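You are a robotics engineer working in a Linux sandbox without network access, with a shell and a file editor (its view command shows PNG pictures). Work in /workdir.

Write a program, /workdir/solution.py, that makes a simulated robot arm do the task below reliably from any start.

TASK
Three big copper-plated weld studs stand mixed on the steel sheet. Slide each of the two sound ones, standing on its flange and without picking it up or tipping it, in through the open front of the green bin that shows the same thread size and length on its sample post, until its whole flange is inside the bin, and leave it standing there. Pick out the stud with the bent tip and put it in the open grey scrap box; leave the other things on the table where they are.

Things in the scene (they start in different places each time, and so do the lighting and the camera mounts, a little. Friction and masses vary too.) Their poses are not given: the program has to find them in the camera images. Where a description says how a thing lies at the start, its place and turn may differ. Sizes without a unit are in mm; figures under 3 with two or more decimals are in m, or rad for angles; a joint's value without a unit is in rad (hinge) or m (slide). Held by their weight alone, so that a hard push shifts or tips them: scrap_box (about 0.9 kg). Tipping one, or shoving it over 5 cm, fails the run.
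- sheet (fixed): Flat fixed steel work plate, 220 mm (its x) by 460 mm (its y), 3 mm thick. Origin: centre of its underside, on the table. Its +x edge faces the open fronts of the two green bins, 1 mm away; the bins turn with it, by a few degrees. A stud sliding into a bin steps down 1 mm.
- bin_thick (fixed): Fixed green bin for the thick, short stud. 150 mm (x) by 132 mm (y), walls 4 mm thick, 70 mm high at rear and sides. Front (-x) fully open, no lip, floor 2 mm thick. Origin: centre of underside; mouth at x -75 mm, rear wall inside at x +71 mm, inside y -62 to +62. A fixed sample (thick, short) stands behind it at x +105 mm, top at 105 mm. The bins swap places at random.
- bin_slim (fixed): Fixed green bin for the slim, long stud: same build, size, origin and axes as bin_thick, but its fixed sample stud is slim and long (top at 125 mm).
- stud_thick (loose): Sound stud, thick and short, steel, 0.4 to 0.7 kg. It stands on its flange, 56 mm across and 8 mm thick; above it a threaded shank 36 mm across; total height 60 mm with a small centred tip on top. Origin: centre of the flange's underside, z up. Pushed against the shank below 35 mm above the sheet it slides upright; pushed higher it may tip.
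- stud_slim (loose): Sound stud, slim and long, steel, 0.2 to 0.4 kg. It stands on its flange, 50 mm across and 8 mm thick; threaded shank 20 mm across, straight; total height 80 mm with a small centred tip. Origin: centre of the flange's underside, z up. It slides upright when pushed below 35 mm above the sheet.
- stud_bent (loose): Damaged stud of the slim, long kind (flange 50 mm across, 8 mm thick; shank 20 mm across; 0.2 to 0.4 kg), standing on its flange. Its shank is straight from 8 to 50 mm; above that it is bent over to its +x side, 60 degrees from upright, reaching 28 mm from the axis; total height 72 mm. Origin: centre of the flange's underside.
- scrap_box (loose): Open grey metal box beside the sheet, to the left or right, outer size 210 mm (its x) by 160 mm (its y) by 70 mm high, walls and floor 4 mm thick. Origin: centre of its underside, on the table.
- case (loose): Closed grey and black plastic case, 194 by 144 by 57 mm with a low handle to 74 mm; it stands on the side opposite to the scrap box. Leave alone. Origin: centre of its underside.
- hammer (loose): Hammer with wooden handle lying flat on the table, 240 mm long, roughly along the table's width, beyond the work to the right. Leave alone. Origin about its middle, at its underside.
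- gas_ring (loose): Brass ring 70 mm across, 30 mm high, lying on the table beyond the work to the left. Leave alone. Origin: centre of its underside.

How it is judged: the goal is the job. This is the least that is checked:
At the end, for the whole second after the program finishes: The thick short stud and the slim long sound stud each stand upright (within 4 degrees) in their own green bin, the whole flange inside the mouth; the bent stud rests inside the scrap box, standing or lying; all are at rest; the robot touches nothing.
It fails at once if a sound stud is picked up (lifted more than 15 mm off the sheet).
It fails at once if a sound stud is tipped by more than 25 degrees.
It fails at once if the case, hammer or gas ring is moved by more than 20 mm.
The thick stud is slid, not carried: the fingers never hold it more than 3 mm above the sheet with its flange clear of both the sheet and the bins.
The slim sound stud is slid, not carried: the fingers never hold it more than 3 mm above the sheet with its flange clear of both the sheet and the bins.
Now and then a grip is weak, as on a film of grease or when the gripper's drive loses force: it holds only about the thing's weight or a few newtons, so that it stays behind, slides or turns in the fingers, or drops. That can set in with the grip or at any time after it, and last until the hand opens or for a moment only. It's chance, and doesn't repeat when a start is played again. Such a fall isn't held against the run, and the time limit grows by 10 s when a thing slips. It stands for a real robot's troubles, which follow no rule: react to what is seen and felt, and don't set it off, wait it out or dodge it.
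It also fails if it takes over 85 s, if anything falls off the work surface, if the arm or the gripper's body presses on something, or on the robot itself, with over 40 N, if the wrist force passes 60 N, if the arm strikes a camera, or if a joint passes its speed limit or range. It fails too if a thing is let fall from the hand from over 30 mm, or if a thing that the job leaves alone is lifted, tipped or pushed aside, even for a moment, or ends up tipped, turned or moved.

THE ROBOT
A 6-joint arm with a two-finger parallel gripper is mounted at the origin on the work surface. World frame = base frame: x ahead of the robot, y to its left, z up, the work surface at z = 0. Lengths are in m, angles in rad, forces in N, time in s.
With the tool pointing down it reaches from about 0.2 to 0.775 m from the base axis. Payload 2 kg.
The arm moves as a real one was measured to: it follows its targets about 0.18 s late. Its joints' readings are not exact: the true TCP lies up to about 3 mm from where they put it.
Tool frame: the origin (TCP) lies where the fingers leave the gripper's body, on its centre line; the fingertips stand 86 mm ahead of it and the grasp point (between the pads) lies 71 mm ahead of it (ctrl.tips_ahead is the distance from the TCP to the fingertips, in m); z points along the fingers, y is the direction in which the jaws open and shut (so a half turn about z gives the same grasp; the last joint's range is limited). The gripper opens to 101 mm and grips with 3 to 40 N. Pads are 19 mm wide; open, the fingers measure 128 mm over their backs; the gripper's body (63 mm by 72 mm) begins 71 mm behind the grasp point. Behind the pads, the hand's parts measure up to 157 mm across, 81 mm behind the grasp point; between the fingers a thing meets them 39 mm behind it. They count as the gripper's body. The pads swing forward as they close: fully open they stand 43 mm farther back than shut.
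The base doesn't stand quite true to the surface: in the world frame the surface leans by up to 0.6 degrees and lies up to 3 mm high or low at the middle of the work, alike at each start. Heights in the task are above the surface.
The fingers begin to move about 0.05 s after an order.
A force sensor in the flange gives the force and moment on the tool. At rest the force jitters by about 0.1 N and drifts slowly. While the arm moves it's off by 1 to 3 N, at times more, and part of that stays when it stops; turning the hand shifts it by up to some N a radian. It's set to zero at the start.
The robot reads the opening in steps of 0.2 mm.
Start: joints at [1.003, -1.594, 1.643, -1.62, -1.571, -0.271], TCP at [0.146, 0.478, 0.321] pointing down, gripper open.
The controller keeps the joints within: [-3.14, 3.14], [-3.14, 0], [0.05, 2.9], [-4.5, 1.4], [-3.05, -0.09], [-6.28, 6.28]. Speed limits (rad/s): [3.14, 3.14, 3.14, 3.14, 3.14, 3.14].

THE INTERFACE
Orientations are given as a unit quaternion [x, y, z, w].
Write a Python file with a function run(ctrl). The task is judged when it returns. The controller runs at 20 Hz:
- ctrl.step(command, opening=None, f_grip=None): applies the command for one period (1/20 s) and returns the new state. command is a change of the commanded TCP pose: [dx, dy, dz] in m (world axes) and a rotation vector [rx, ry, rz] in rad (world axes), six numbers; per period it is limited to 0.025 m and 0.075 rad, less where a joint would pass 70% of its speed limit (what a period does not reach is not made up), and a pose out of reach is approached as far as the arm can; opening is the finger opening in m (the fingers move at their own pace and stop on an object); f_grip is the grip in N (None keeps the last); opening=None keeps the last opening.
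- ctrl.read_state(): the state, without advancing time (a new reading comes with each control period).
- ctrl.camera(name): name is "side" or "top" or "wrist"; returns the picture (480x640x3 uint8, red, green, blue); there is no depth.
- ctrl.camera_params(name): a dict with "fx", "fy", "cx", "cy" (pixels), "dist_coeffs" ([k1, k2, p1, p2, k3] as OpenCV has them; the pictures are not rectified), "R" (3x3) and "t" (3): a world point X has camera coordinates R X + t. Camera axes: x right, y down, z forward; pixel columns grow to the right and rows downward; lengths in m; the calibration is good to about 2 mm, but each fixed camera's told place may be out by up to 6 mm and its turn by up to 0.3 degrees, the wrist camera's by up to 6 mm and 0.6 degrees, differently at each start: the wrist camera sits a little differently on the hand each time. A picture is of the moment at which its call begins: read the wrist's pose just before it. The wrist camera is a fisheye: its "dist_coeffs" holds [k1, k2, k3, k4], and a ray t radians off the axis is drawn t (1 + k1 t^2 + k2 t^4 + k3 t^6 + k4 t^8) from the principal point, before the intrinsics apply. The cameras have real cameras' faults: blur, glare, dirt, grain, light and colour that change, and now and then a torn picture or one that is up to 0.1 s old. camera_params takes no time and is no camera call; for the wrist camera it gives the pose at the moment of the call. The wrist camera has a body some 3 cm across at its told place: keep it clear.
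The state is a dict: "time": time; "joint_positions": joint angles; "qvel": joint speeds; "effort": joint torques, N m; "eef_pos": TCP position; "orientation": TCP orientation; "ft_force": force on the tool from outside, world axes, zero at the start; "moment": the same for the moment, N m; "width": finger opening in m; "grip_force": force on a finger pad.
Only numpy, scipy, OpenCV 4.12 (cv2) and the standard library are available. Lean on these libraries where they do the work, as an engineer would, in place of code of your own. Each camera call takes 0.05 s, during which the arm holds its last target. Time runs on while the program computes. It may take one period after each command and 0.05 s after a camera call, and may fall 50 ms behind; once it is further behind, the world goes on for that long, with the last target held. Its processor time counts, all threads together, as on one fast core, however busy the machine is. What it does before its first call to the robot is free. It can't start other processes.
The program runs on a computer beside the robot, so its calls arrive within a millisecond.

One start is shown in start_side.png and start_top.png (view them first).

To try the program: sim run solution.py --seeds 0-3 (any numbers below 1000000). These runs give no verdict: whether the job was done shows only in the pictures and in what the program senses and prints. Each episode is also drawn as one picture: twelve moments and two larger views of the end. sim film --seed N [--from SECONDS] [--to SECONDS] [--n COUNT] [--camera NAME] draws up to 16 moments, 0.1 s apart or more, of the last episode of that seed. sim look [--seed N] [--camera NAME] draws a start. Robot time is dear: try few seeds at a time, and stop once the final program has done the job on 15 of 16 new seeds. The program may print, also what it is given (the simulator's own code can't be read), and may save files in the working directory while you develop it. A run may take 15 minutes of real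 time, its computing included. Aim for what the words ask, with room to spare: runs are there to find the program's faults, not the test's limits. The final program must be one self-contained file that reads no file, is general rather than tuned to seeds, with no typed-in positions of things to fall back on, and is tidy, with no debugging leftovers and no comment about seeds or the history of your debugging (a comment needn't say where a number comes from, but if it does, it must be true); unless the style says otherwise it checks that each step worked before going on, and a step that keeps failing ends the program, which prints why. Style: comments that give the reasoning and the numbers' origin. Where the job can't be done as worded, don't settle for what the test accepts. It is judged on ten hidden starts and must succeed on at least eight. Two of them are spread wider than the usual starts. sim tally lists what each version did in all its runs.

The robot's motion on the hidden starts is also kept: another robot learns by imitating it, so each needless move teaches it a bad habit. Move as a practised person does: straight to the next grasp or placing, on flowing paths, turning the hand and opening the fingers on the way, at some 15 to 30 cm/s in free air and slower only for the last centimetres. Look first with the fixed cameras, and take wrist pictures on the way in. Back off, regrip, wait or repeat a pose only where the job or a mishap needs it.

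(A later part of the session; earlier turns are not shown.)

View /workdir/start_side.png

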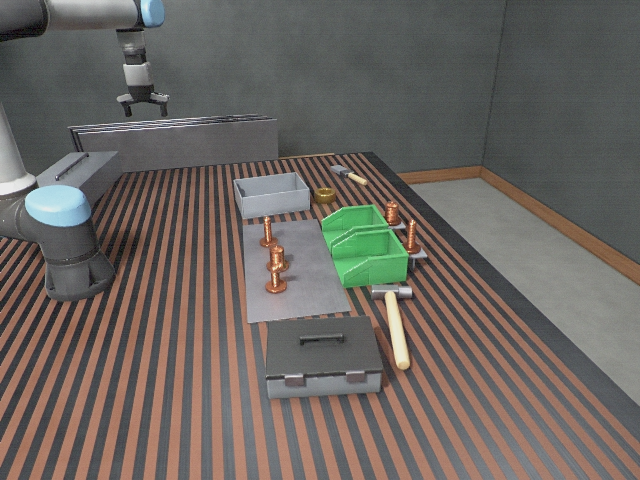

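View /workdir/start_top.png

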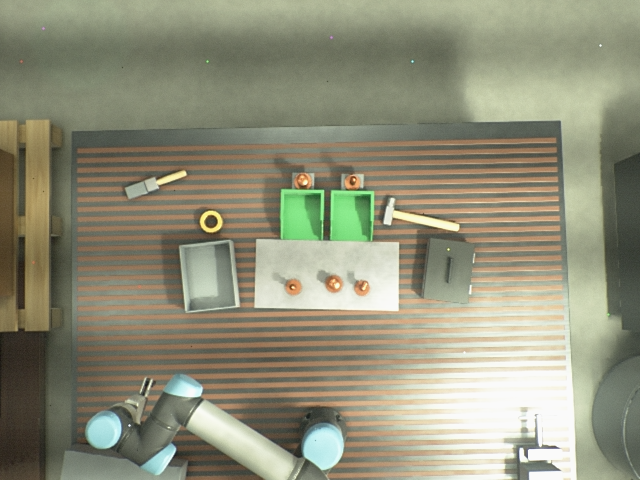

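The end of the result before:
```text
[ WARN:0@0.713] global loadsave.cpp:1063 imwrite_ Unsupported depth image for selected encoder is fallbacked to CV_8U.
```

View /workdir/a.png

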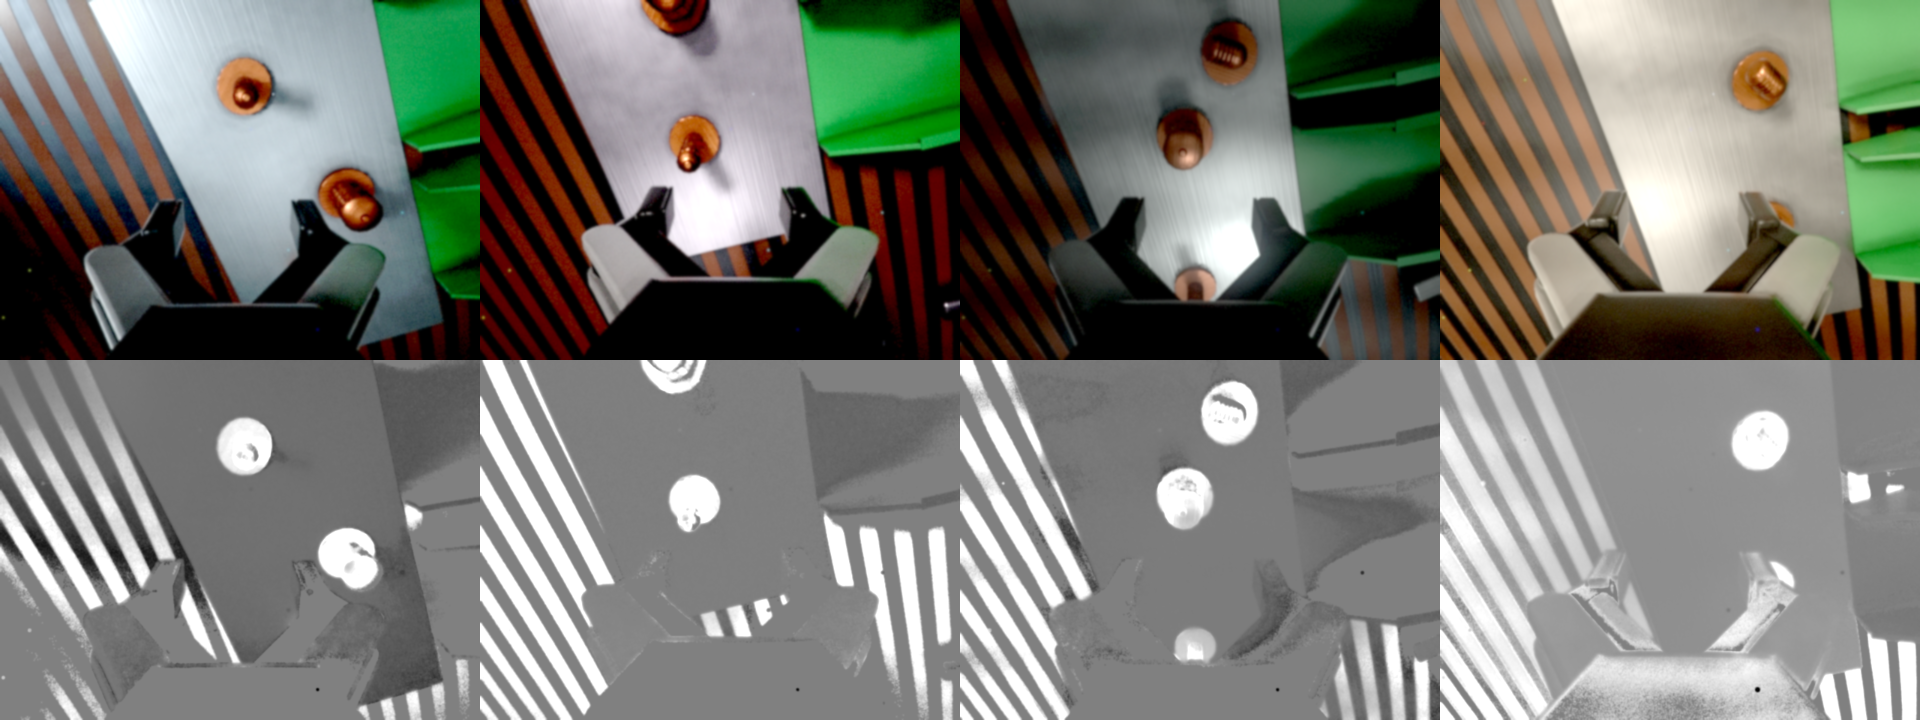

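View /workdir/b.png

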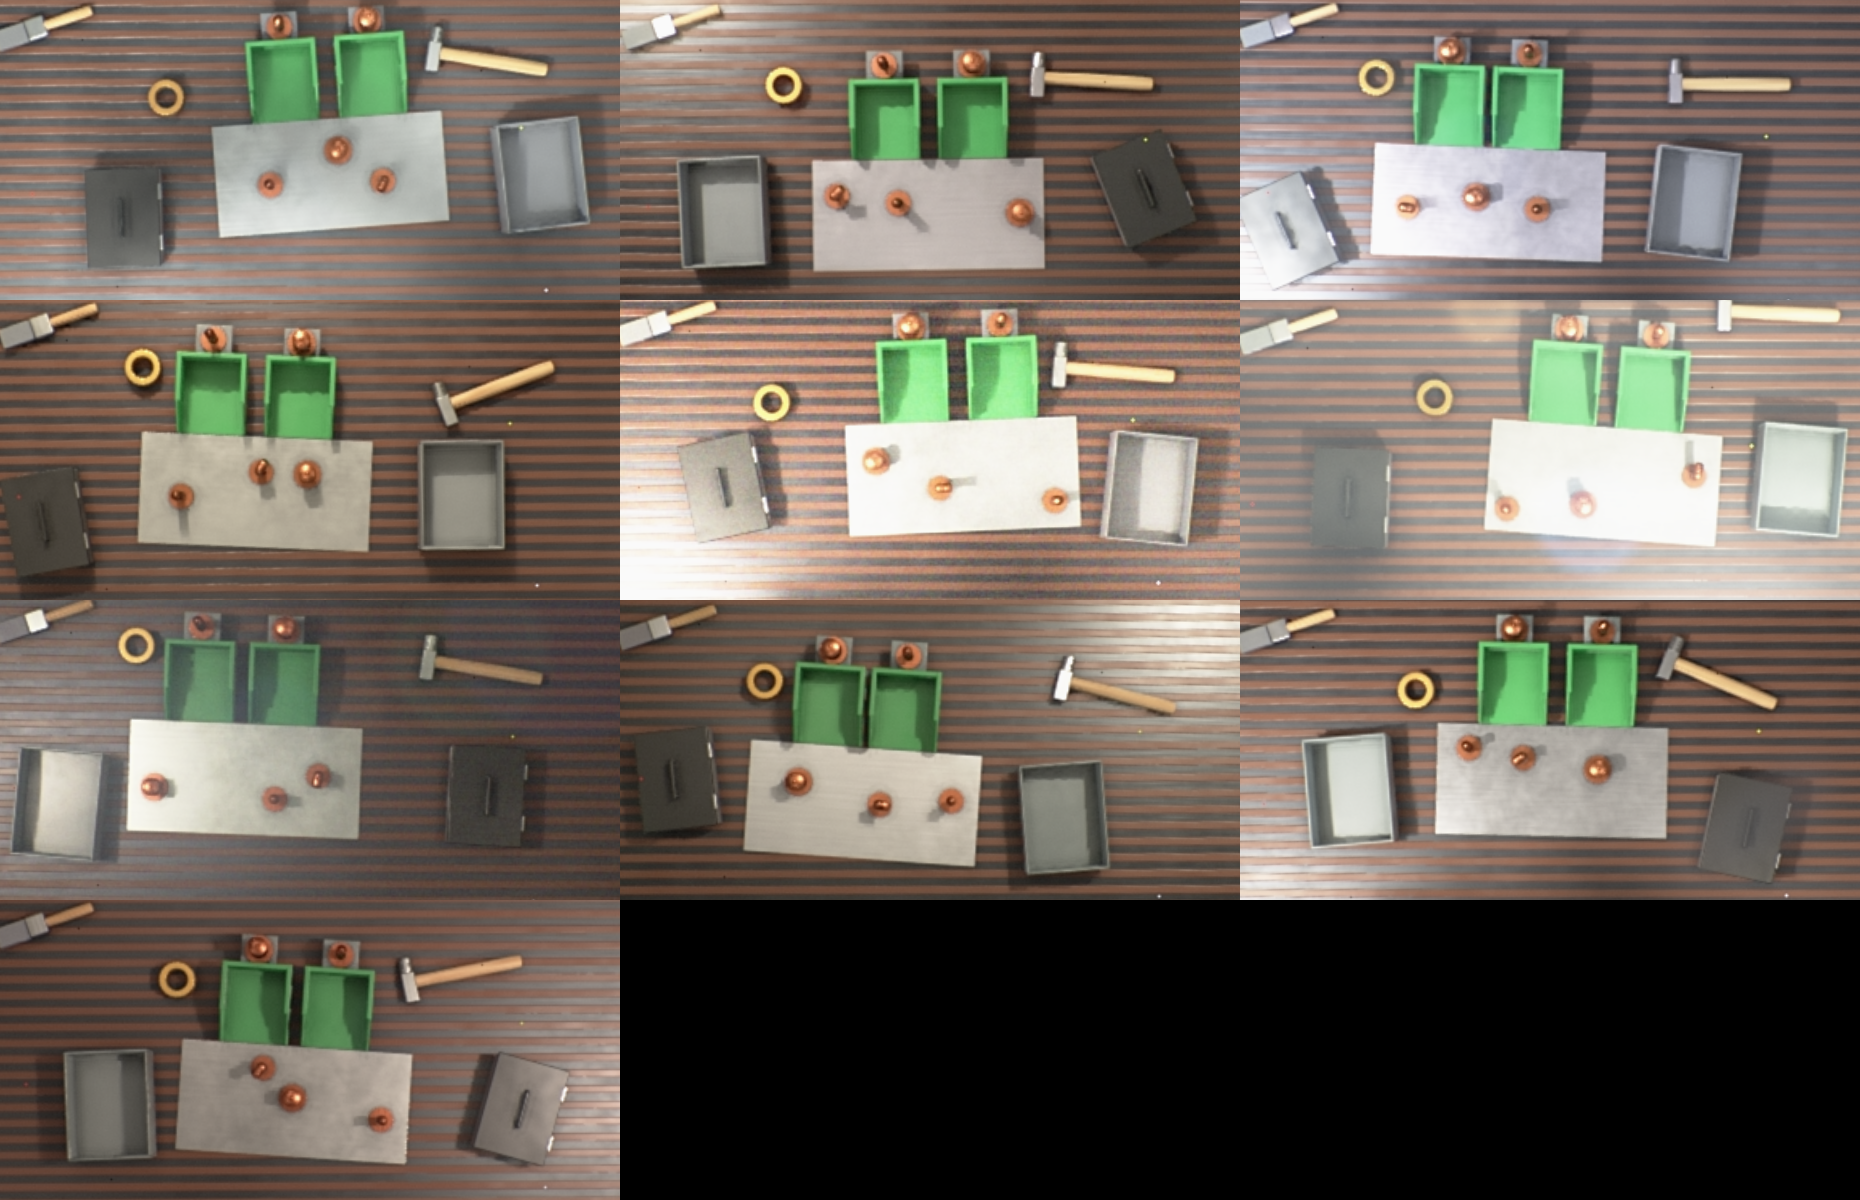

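```bash
cd /workdir; cat > vis.py <<'E'
import itertools
from dataclasses import dataclass, field

import cv2
import numpy as np
from scipy import ndimage
from scipy.interpolate import CubicSpline
from scipy.optimize import minimize
from scipy.spatial.transform import Rotation

cv2.setNumThreads(1)

# ---------------------------------------------------------------- sizes (m), from the task sheet
SHEET = np.array([0.220, 0.460])
SHEET_TOP = 0.003
BIN_LENGTH, BIN_FLOOR = 0.150, 0.002
SAMPLE_BEHIND_MOUTH, SAMPLE_BASE = 0.180, 0.045
BOX, BOX_HEIGHT, BOX_FLOOR = np.array([0.210, 0.160]), 0.070, 0.004
CASE, CASE_HEIGHT = np.array([0.194, 0.144]), 0.057
FLANGE = {"thick": 0.056, "slim": 0.050, "bent": 0.050}
SHANK = {"thick": 0.036, "slim": 0.020, "bent": 0.020}
HEIGHT = {"thick": 0.060, "slim": 0.080, "bent": 0.072}


class Failure(Exception):
    """A step cannot be done; the message says why."""


def unit(angle):
    return np.stack([np.cos(angle), np.sin(angle)], -1)


def turn(angle):
    c, s = np.cos(angle), np.sin(angle)
    return np.array([[c, -s], [s, c]])


def wrap(angle, period=2 * np.pi):
    return (angle + period / 2) % period - period / 2


def surface(xy):
    return 0.0 * np.asarray(xy)[..., 0]


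def above(xy, height):
    """World point(s) at a height above the table."""
    xy = np.asarray(xy, float)
    return np.concatenate([xy, (surface(xy) + height)[..., None]], -1)


def rectangle(centre, yaw, size):
    return centre + (np.array([[1, 1], [1, -1], [-1, -1], [-1, 1]]) * size / 2) @ turn(yaw).T


# ---------------------------------------------------------------- cameras
class View:
    """A picture with the camera model that goes with it."""

    def __init__(self, image, params, fisheye=False):
        self.image = image.astype(np.float32)
        self.R, self.t = np.array(params["R"]), np.array(params["t"])
        self.focal = np.array([params["fx"], params["fy"]])
        self.principal = np.array([params["cx"], params["cy"]])
        self.k = np.array(params["dist_coeffs"])
        self.fisheye = fisheye

    def project(self, points):
        p = points @ self.R.T + self.t
        k = self.k
        if self.fisheye:
            r = np.hypot(p[..., 0], p[..., 1]) + 1e-12
            t = np.arctan2(r, p[..., 2])
            t2 = np.minimum(t, 0.8) ** 2    # the polynomial folds back beyond the picture's corners
            scale = t * (1 + t2 * (k[0] + t2 * (k[1] + t2 * (k[2] + t2 * k[3])))) / r
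        else:                               # the tangential terms are worth under 0.2 px here
            r2 = (p[..., 0] ** 2 + p[..., 1] ** 2) / p[..., 2] ** 2
            scale = (1 + r2 * (k[0] + r2 * (k[1] + r2 * k[4]))) / p[..., 2]
        return p[..., :2] * scale[..., None] * self.focal + self.principal

    def pixels_per_metre(self, point):
        return self.focal[0] / np.linalg.norm(self.R @ point + self.t)


class Plan:
    """A picture redrawn as a map of the level plane at some height: rows run along x, columns along y."""
    CELL = 0.0025

    def __init__(self, view, centre, size, height, yaw=0.0):
        self.centre, self.yaw = np.asarray(centre, float), yaw
        self.half = np.round(np.asarray(size) / 2 / self.CELL).astype(int)
        cells = np.moveaxis(np.indices(2 * self.half + 1), 0, -1)
        pixels = view.project(above(self.world(cells), height)).astype(np.float32)
        self.image = cv2.remap(view.image, pixels, None, cv2.INTER_LINEAR, borderMode=cv2.BORDER_REPLICATE)

    def world(self, cells):
        return self.centre + ((np.asarray(cells) - self.half) * self.CELL) @ turn(self.yaw).T


def blur(image, sigma):
    return cv2.GaussianBlur(image, (0, 0), sigma)


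def copperness(image):
    """Red's lead over the other colours as a share of the brightness, so that exposure drops out."""
    r, g, b = cv2.split(image)
    return (r - 0.5 * (g + b)) / (r + g + b + 3)


def peak(score):
    """Value and (row, column) of a map's maximum, between cells by a parabola."""
    at = np.array(np.unravel_index(np.argmax(score), score.shape))
    fine = at.astype(float)
    for axis, step in enumerate(np.eye(2, dtype=int)):
        if 0 < at[axis] < score.shape[axis] - 1:
            a, b, c = score[tuple(at - step)], score[tuple(at)], score[tuple(at + step)]
            fine[axis] += 0.5 * (a - c) / min(a - 2 * b + c, -1e-9)
    return float(score[tuple(at)]), fine


# ---------------------------------------------------------------- sheet, bins and scrap box
def find_rectangle(plan, size, yaws, kind):
    """Best (score, centre, yaw) of a rectangular outline in a plan.

    kind says what the outline looks like: "bright" inside, a bright "rim", or any "edge". The blue
    channel is used because the table's brown and dark stripes are nearly alike in it.
    """
    grey = blur(np.log(plan.image[..., 2] + 20), 0.8)
    rows, columns = np.round(np.asarray(size) / plan.CELL / 2).astype(int)
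    best = (-np.inf, None, None)
    for yaw in yaws:
        M = cv2.getRotationMatrix2D(tuple(plan.half[::-1].astype(float)), -np.degrees(yaw), 1)
        g = cv2.warpAffine(grey, M, grey.shape[::-1], borderMode=cv2.BORDER_REPLICATE)
        score = 0
        for axis, across, along in ((0, rows, columns), (1, columns, rows)):
            before, after = np.roll(g, 2, axis), np.roll(g, -2, axis)
            for side in (1, -1):
                if kind == "bright":
                    cue = side * (np.roll(g, 1, axis) - np.roll(g, -1, axis))
                elif kind == "rim":
                    cue = 2 * (g - np.maximum(before, after))
                else:
                    cue = np.abs(np.roll(g, 1, axis) - np.roll(g, -1, axis))
                # Clipped, so that a whole faint outline beats one strong side.
                cue = np.tanh(cue / 0.2) if kind != "rim" else np.tanh(np.maximum(cue, 0) / 0.1)
                line = cv2.blur(cue, (2 * along, 1) if axis == 0 else (1, 2 * along))
                score = score + np.roll(line, -side * across, axis) / 4
        value, cell = peak(score[rows + 2:-rows - 2, columns + 2:-columns - 2])
        if value > best[0]:
            offset = (cell + [rows + 2, columns + 2] - plan.half) * plan.CELL
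            best = (value, plan.centre + turn(plan.yaw + yaw) @ offset, plan.yaw + yaw)
    return best


def find_bins(top):
    """Rough centres of the two green bins, the right one first."""
    # The map spans all that the arm reaches in front of itself.
    plan = Plan(top, (0.58, 0.0), (0.66, 1.1), 0.035)
    r, g, b = cv2.split(blur(plan.image, 1))
    green = (g - np.maximum(r, b)) / (r + g + b + 3)
    green -= np.median(green)
    mask = ndimage.binary_opening(green > 0.4 * np.percentile(green, 97.5), np.ones((9, 9)))
    labels, count = ndimage.label(mask)
    areas = np.bincount(labels.ravel())[1:] * plan.CELL ** 2
    # Each bin covers 0.02 m2; blur may join the two into one patch.
    points = plan.world(np.argwhere(np.isin(labels, 1 + np.flatnonzero((areas > 0.008) & (areas < 0.06)))))
    if len(points) * plan.CELL ** 2 < 0.025:
        raise Failure("the two green bins are not visible from above")
    middle = points.mean(0)
    across = np.linalg.eigh(np.cov(points.T))[1][:, 1]
    left = (points - middle) @ across * np.sign(across[1]) > 0
    return np.array([points[~left].mean(0), points[left].mean(0)])


def find_sheet(top, bins):
    """Centre and yaw of the sheet, which lies against the bins' mouths."""
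    across = bins[1] - bins[0]
    yaw = np.arctan2(-across[0], across[1])
    near = bins.mean(0) - unit(yaw) * (BIN_LENGTH + SHEET[0]) / 2
    plan = Plan(top, near, SHEET + (0.05, 0.30), SHEET_TOP, yaw)
    score, centre, yaw = find_rectangle(plan, SHEET, np.radians(np.arange(-3, 3.1, 0.5)), "bright")
    if score < 0.25:
        raise Failure("the sheet is not visible in front of the bins")
    return centre, yaw, score


def find_box(top, sheet, sheet_yaw):
    """Poses of the scrap box and the case: one stands on each side of the sheet."""
    found = {}
    for side in (1, -1):
        near = sheet + turn(sheet_yaw) @ (0, side * (SHEET[1] / 2 + 0.20))
        for name, size, height, kind in (("box", BOX - 0.004, BOX_HEIGHT, "rim"), ("case", CASE, CASE_HEIGHT, "edge")):
            plan = Plan(top, near, (0.46, 0.44), height)
            yaw = find_rectangle(plan, size, np.radians(np.arange(-36, 37, 3)), kind)[2]
            found[name, side] = find_rectangle(plan, size, yaw + np.radians([-2, -1, 0, 1, 2]), kind)
    return found


def find_studs(top, sheet, sheet_yaw):
    """Places of the three copper discs on the sheet."""
    plan = Plan(top, sheet, SHEET - 0.008, SHEET_TOP + 0.008, sheet_yaw)
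    copper = copperness(plan.image)
    copper -= cv2.morphologyEx(blur(copper, 2), cv2.MORPH_OPEN, np.ones((31, 31), np.uint8))   # the light's own tint
    disc = cv2.getStructuringElement(cv2.MORPH_ELLIPSE, (21, 21)).astype(np.float32)
    score = cv2.filter2D(copper, -1, disc / disc.sum(), borderType=cv2.BORDER_CONSTANT)
    places = []
    for _ in range(3):
        value, cell = peak(score)
        if value < 0.015:
            raise Failure("fewer than three studs are visible on the sheet")
        places.append(plan.world(cell))
        cv2.circle(score, tuple(np.round(cell[::-1]).astype(int).tolist()), 18, 0, -1)
    return places
E
cat > t2.py <<'E'
import pickle,glob,time,re
from vis import *
L=[]
for f in sorted(glob.glob('d/s*.pkl'),key=lambda f:int(re.findall(r'\d+',f)[0])):
    d=pickle.load(open(f,'rb')); t0=time.process_time()
    top=View(np.mean(d['top'][0],0),d['top'][1])
    b=find_bins(top); c,y,sc=find_sheet(top,b); st=find_studs(top,c,y); t1=time.process_time(); F=find_box(top,c,y)
    print(f,c.round(3),round(np.degrees(y),1),round(sc,2),((b-c)@turn(y)).round(3).tolist(),{k:round(v[0],2) for k,v in F.items()},round(t1-t0,2),round(time.process_time()-t1,2))
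    im=cv2.resize(top.image,None,fx=2,fy=2).astype('u1')
    def dr(c,y,s,h,col): cv2.polylines(im,[np.round((top.project(above(rectangle(c,y,s),h))*2+.5)*16).astype('i4')],True,col,1,cv2.LINE_AA,4)
    dr(c,y,SHEET,.003,(255,0,0))
    for s in st: dr(s,0,np.array([.05,.05]),.011,(0,0,255))
    for (n,s),v in F.items(): dr(v[1],v[2],BOX if n=='box' else CASE,.07 if n=='box' else .057,(255,0,255) if n=='box' else (0,255,255))
    L.append(cv2.resize(im[300:700,220:1060,::-1],None,fx=.75,fy=.75,interpolation=cv2.INTER_AREA))
L+=[L[0]*0]*(-len(L)%3)
cv2.imwrite('a.png',np.vstack([np.hstack(L[i:i+3]) for i in range(0,len(L),3)]))
E
python3 t2.py
```

View /workdir/a.png

```text
d/s1.pkl [ 0.503 -0.04 ] 4.2 0.95 [[0.19, -0.094], [0.19, 0.08]] {('box', 1): 0.32, ('case', 1): 0.41, ('box', -1): 0.54, ('case', -1): 0.57} 0.14 0.17
d/s3.pkl [0.421 0.004] 0.9 0.96 [[0.191, -0.091], [0.191, 0.081]] {('box', 1): 0.66, ('case', 1): 0.69, ('box', -1): 0.26, ('case', -1): 0.54} 0.06 0.17
d/s5.pkl [0.445 0.124] -2.6 0.87 [[0.191, -0.07], [0.191, 0.081]] {('box', 1): 0.24, ('case', 1): 0.44, ('box', -1): 0.75, ('case', -1): 0.67} 0.07 0.17
d/s7.pkl [0.467 0.11 ] -2.1 0.96 [[0.19, -0.084], [0.19, 0.09]] {('box', 1): 0.24, ('case', 1): 0.47, ('box', -1): 0.87, ('case', -1): 0.68} 0.06 0.17
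d/s9.pkl [ 0.499 -0.065] 2.1 0.92 [[0.19, -0.084], [0.19, 0.09]] {('box', 1): 0.22, ('case', 1): 0.46, ('box', -1): 0.75, ('case', -1): 0.61} 0.06 0.17
d/s11.pkl [ 0.485 -0.106] -4.2 0.77 [[0.19, -0.08], [0.19, 0.091]] {('box', 1): 0.26, ('case', 1): 0.31, ('box', -1): 0.7, ('case', -1): 0.52} 0.06 0.17
d/s13.pkl [0.492 0.132] -2.6 0.91 [[0.191, -0.071], [0.191, 0.094]] {('box', 1): 0.3, ('case', 1): 0.57, ('box', -1): 0.3, ('case', -1): 0.43} 0.06 0.17
d/s15.pkl [0.445 0.135] -4.3 0.98 [[0.19, -0.068], [0.19, 0.078]] {('box', 1): 0.25, ('case', 1): 0.56, ('box', -1): 0.72, ('case', -1): 0.64} 0.06 0.19
d/s17.pkl [ 0.488 -0.003] -1.1 0.91 [[0.191, -0.094], [0.191, 0.078]] {('box', 1): 0.64, ('case', 1): 0.82, ('box', -1): 0.22, ('case', -1): 0.45} 0.07 0.16
d/s19.pkl [0.448 0.033] -3.6 0.95 [[0.189, -0.073], [0.189, 0.086]] {('box', 1): 0.65, ('case', 1): 0.58, ('box', -1): 0.24, ('case', -1): 0.61} 0.06 0.18
```

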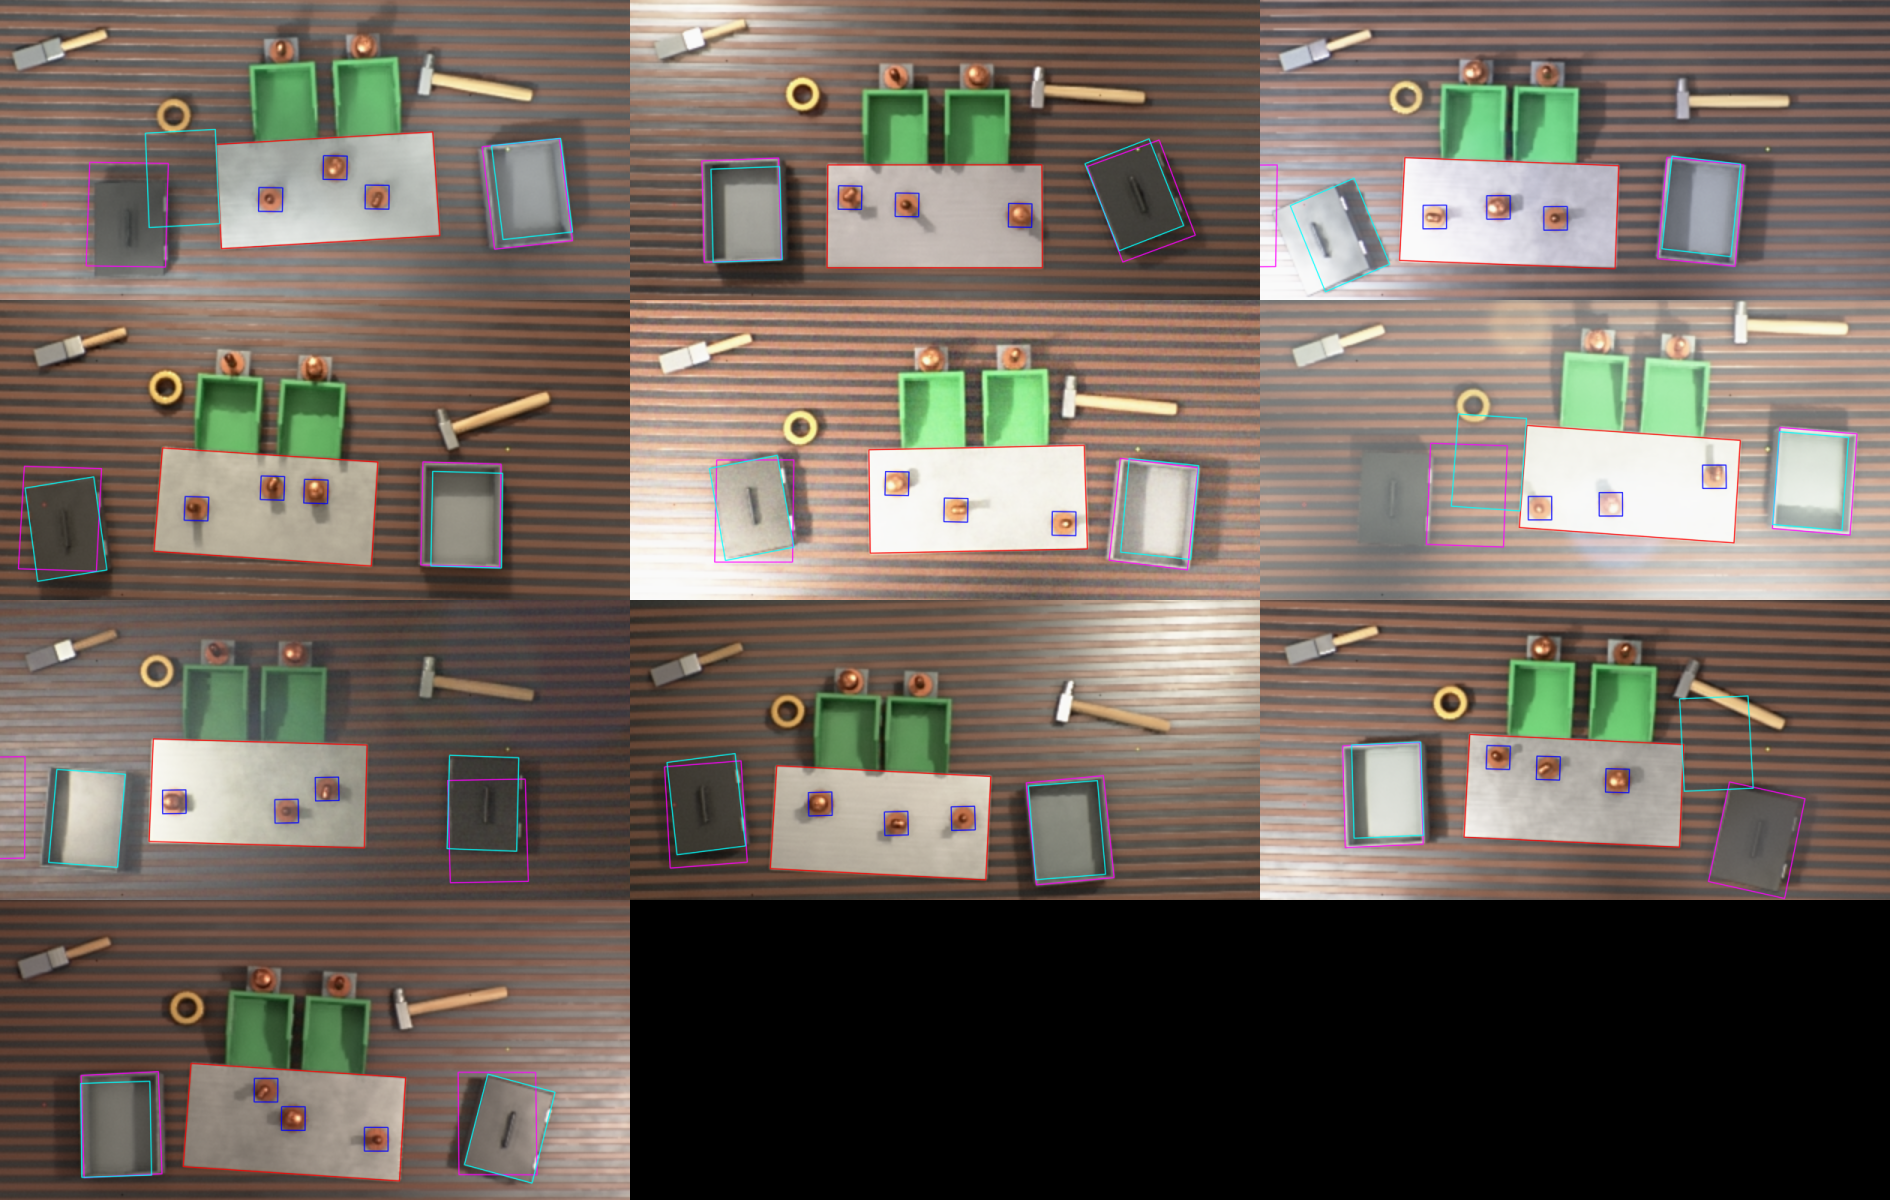

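```bash
cd /workdir; cat > t3.py <<'E'
import pickle,glob,time,re
from vis import *
L=[];M=[]
for f in sorted(glob.glob('d/s*.pkl'),key=lambda f:int(re.findall(r'\d+',f)[0])):
    d=pickle.load(open(f,'rb'))
    top=View(np.mean(d['top'][0],0),d['top'][1]);side=View(np.mean(d['side'][0],0),d['side'][1])
    b=find_bins(top); c,y,sc=find_sheet(top,b)
    L.append(Plan(side,c,(.46,1.25),.07).image[::-1,::-1,::-1])
    p=Plan(top,c,(.46,1.25),.07).image[::-1,::-1]
    cp=copperness(p); s=cv2.GaussianBlur(cp,(0,0),sigmaX=3,sigmaY=1); s=np.abs(s-blur(s,4))
    L.append(cv2.cvtColor(np.sqrt(s/np.median(s))*128,cv2.COLOR_GRAY2BGR))
    px=side.project(above(b.mean(0)+unit(y)*.05,.06)).astype(int)
    r=cv2.resize(side.image[px[1]-60:px[1]+50,px[0]-160:px[0]+60],None,fx=2.2,fy=2.2,interpolation=cv2.INTER_CUBIC)
    M+=[r[...,::-1],cv2.cvtColor(copperness(r)*600+40,cv2.COLOR_GRAY2BGR)]
cv2.imwrite('a.png',np.vstack([np.hstack(L[i:i+4]) for i in range(0,len(L),4)]).clip(0,255).astype('u1'))
cv2.imwrite('b.png',np.vstack([np.hstack(M[i:i+4]) for i in range(0,len(L),4)]).clip(0,255).astype('u1'))
E
python3 t3.py
```

View /workdir/a.png

View /workdir/b.png

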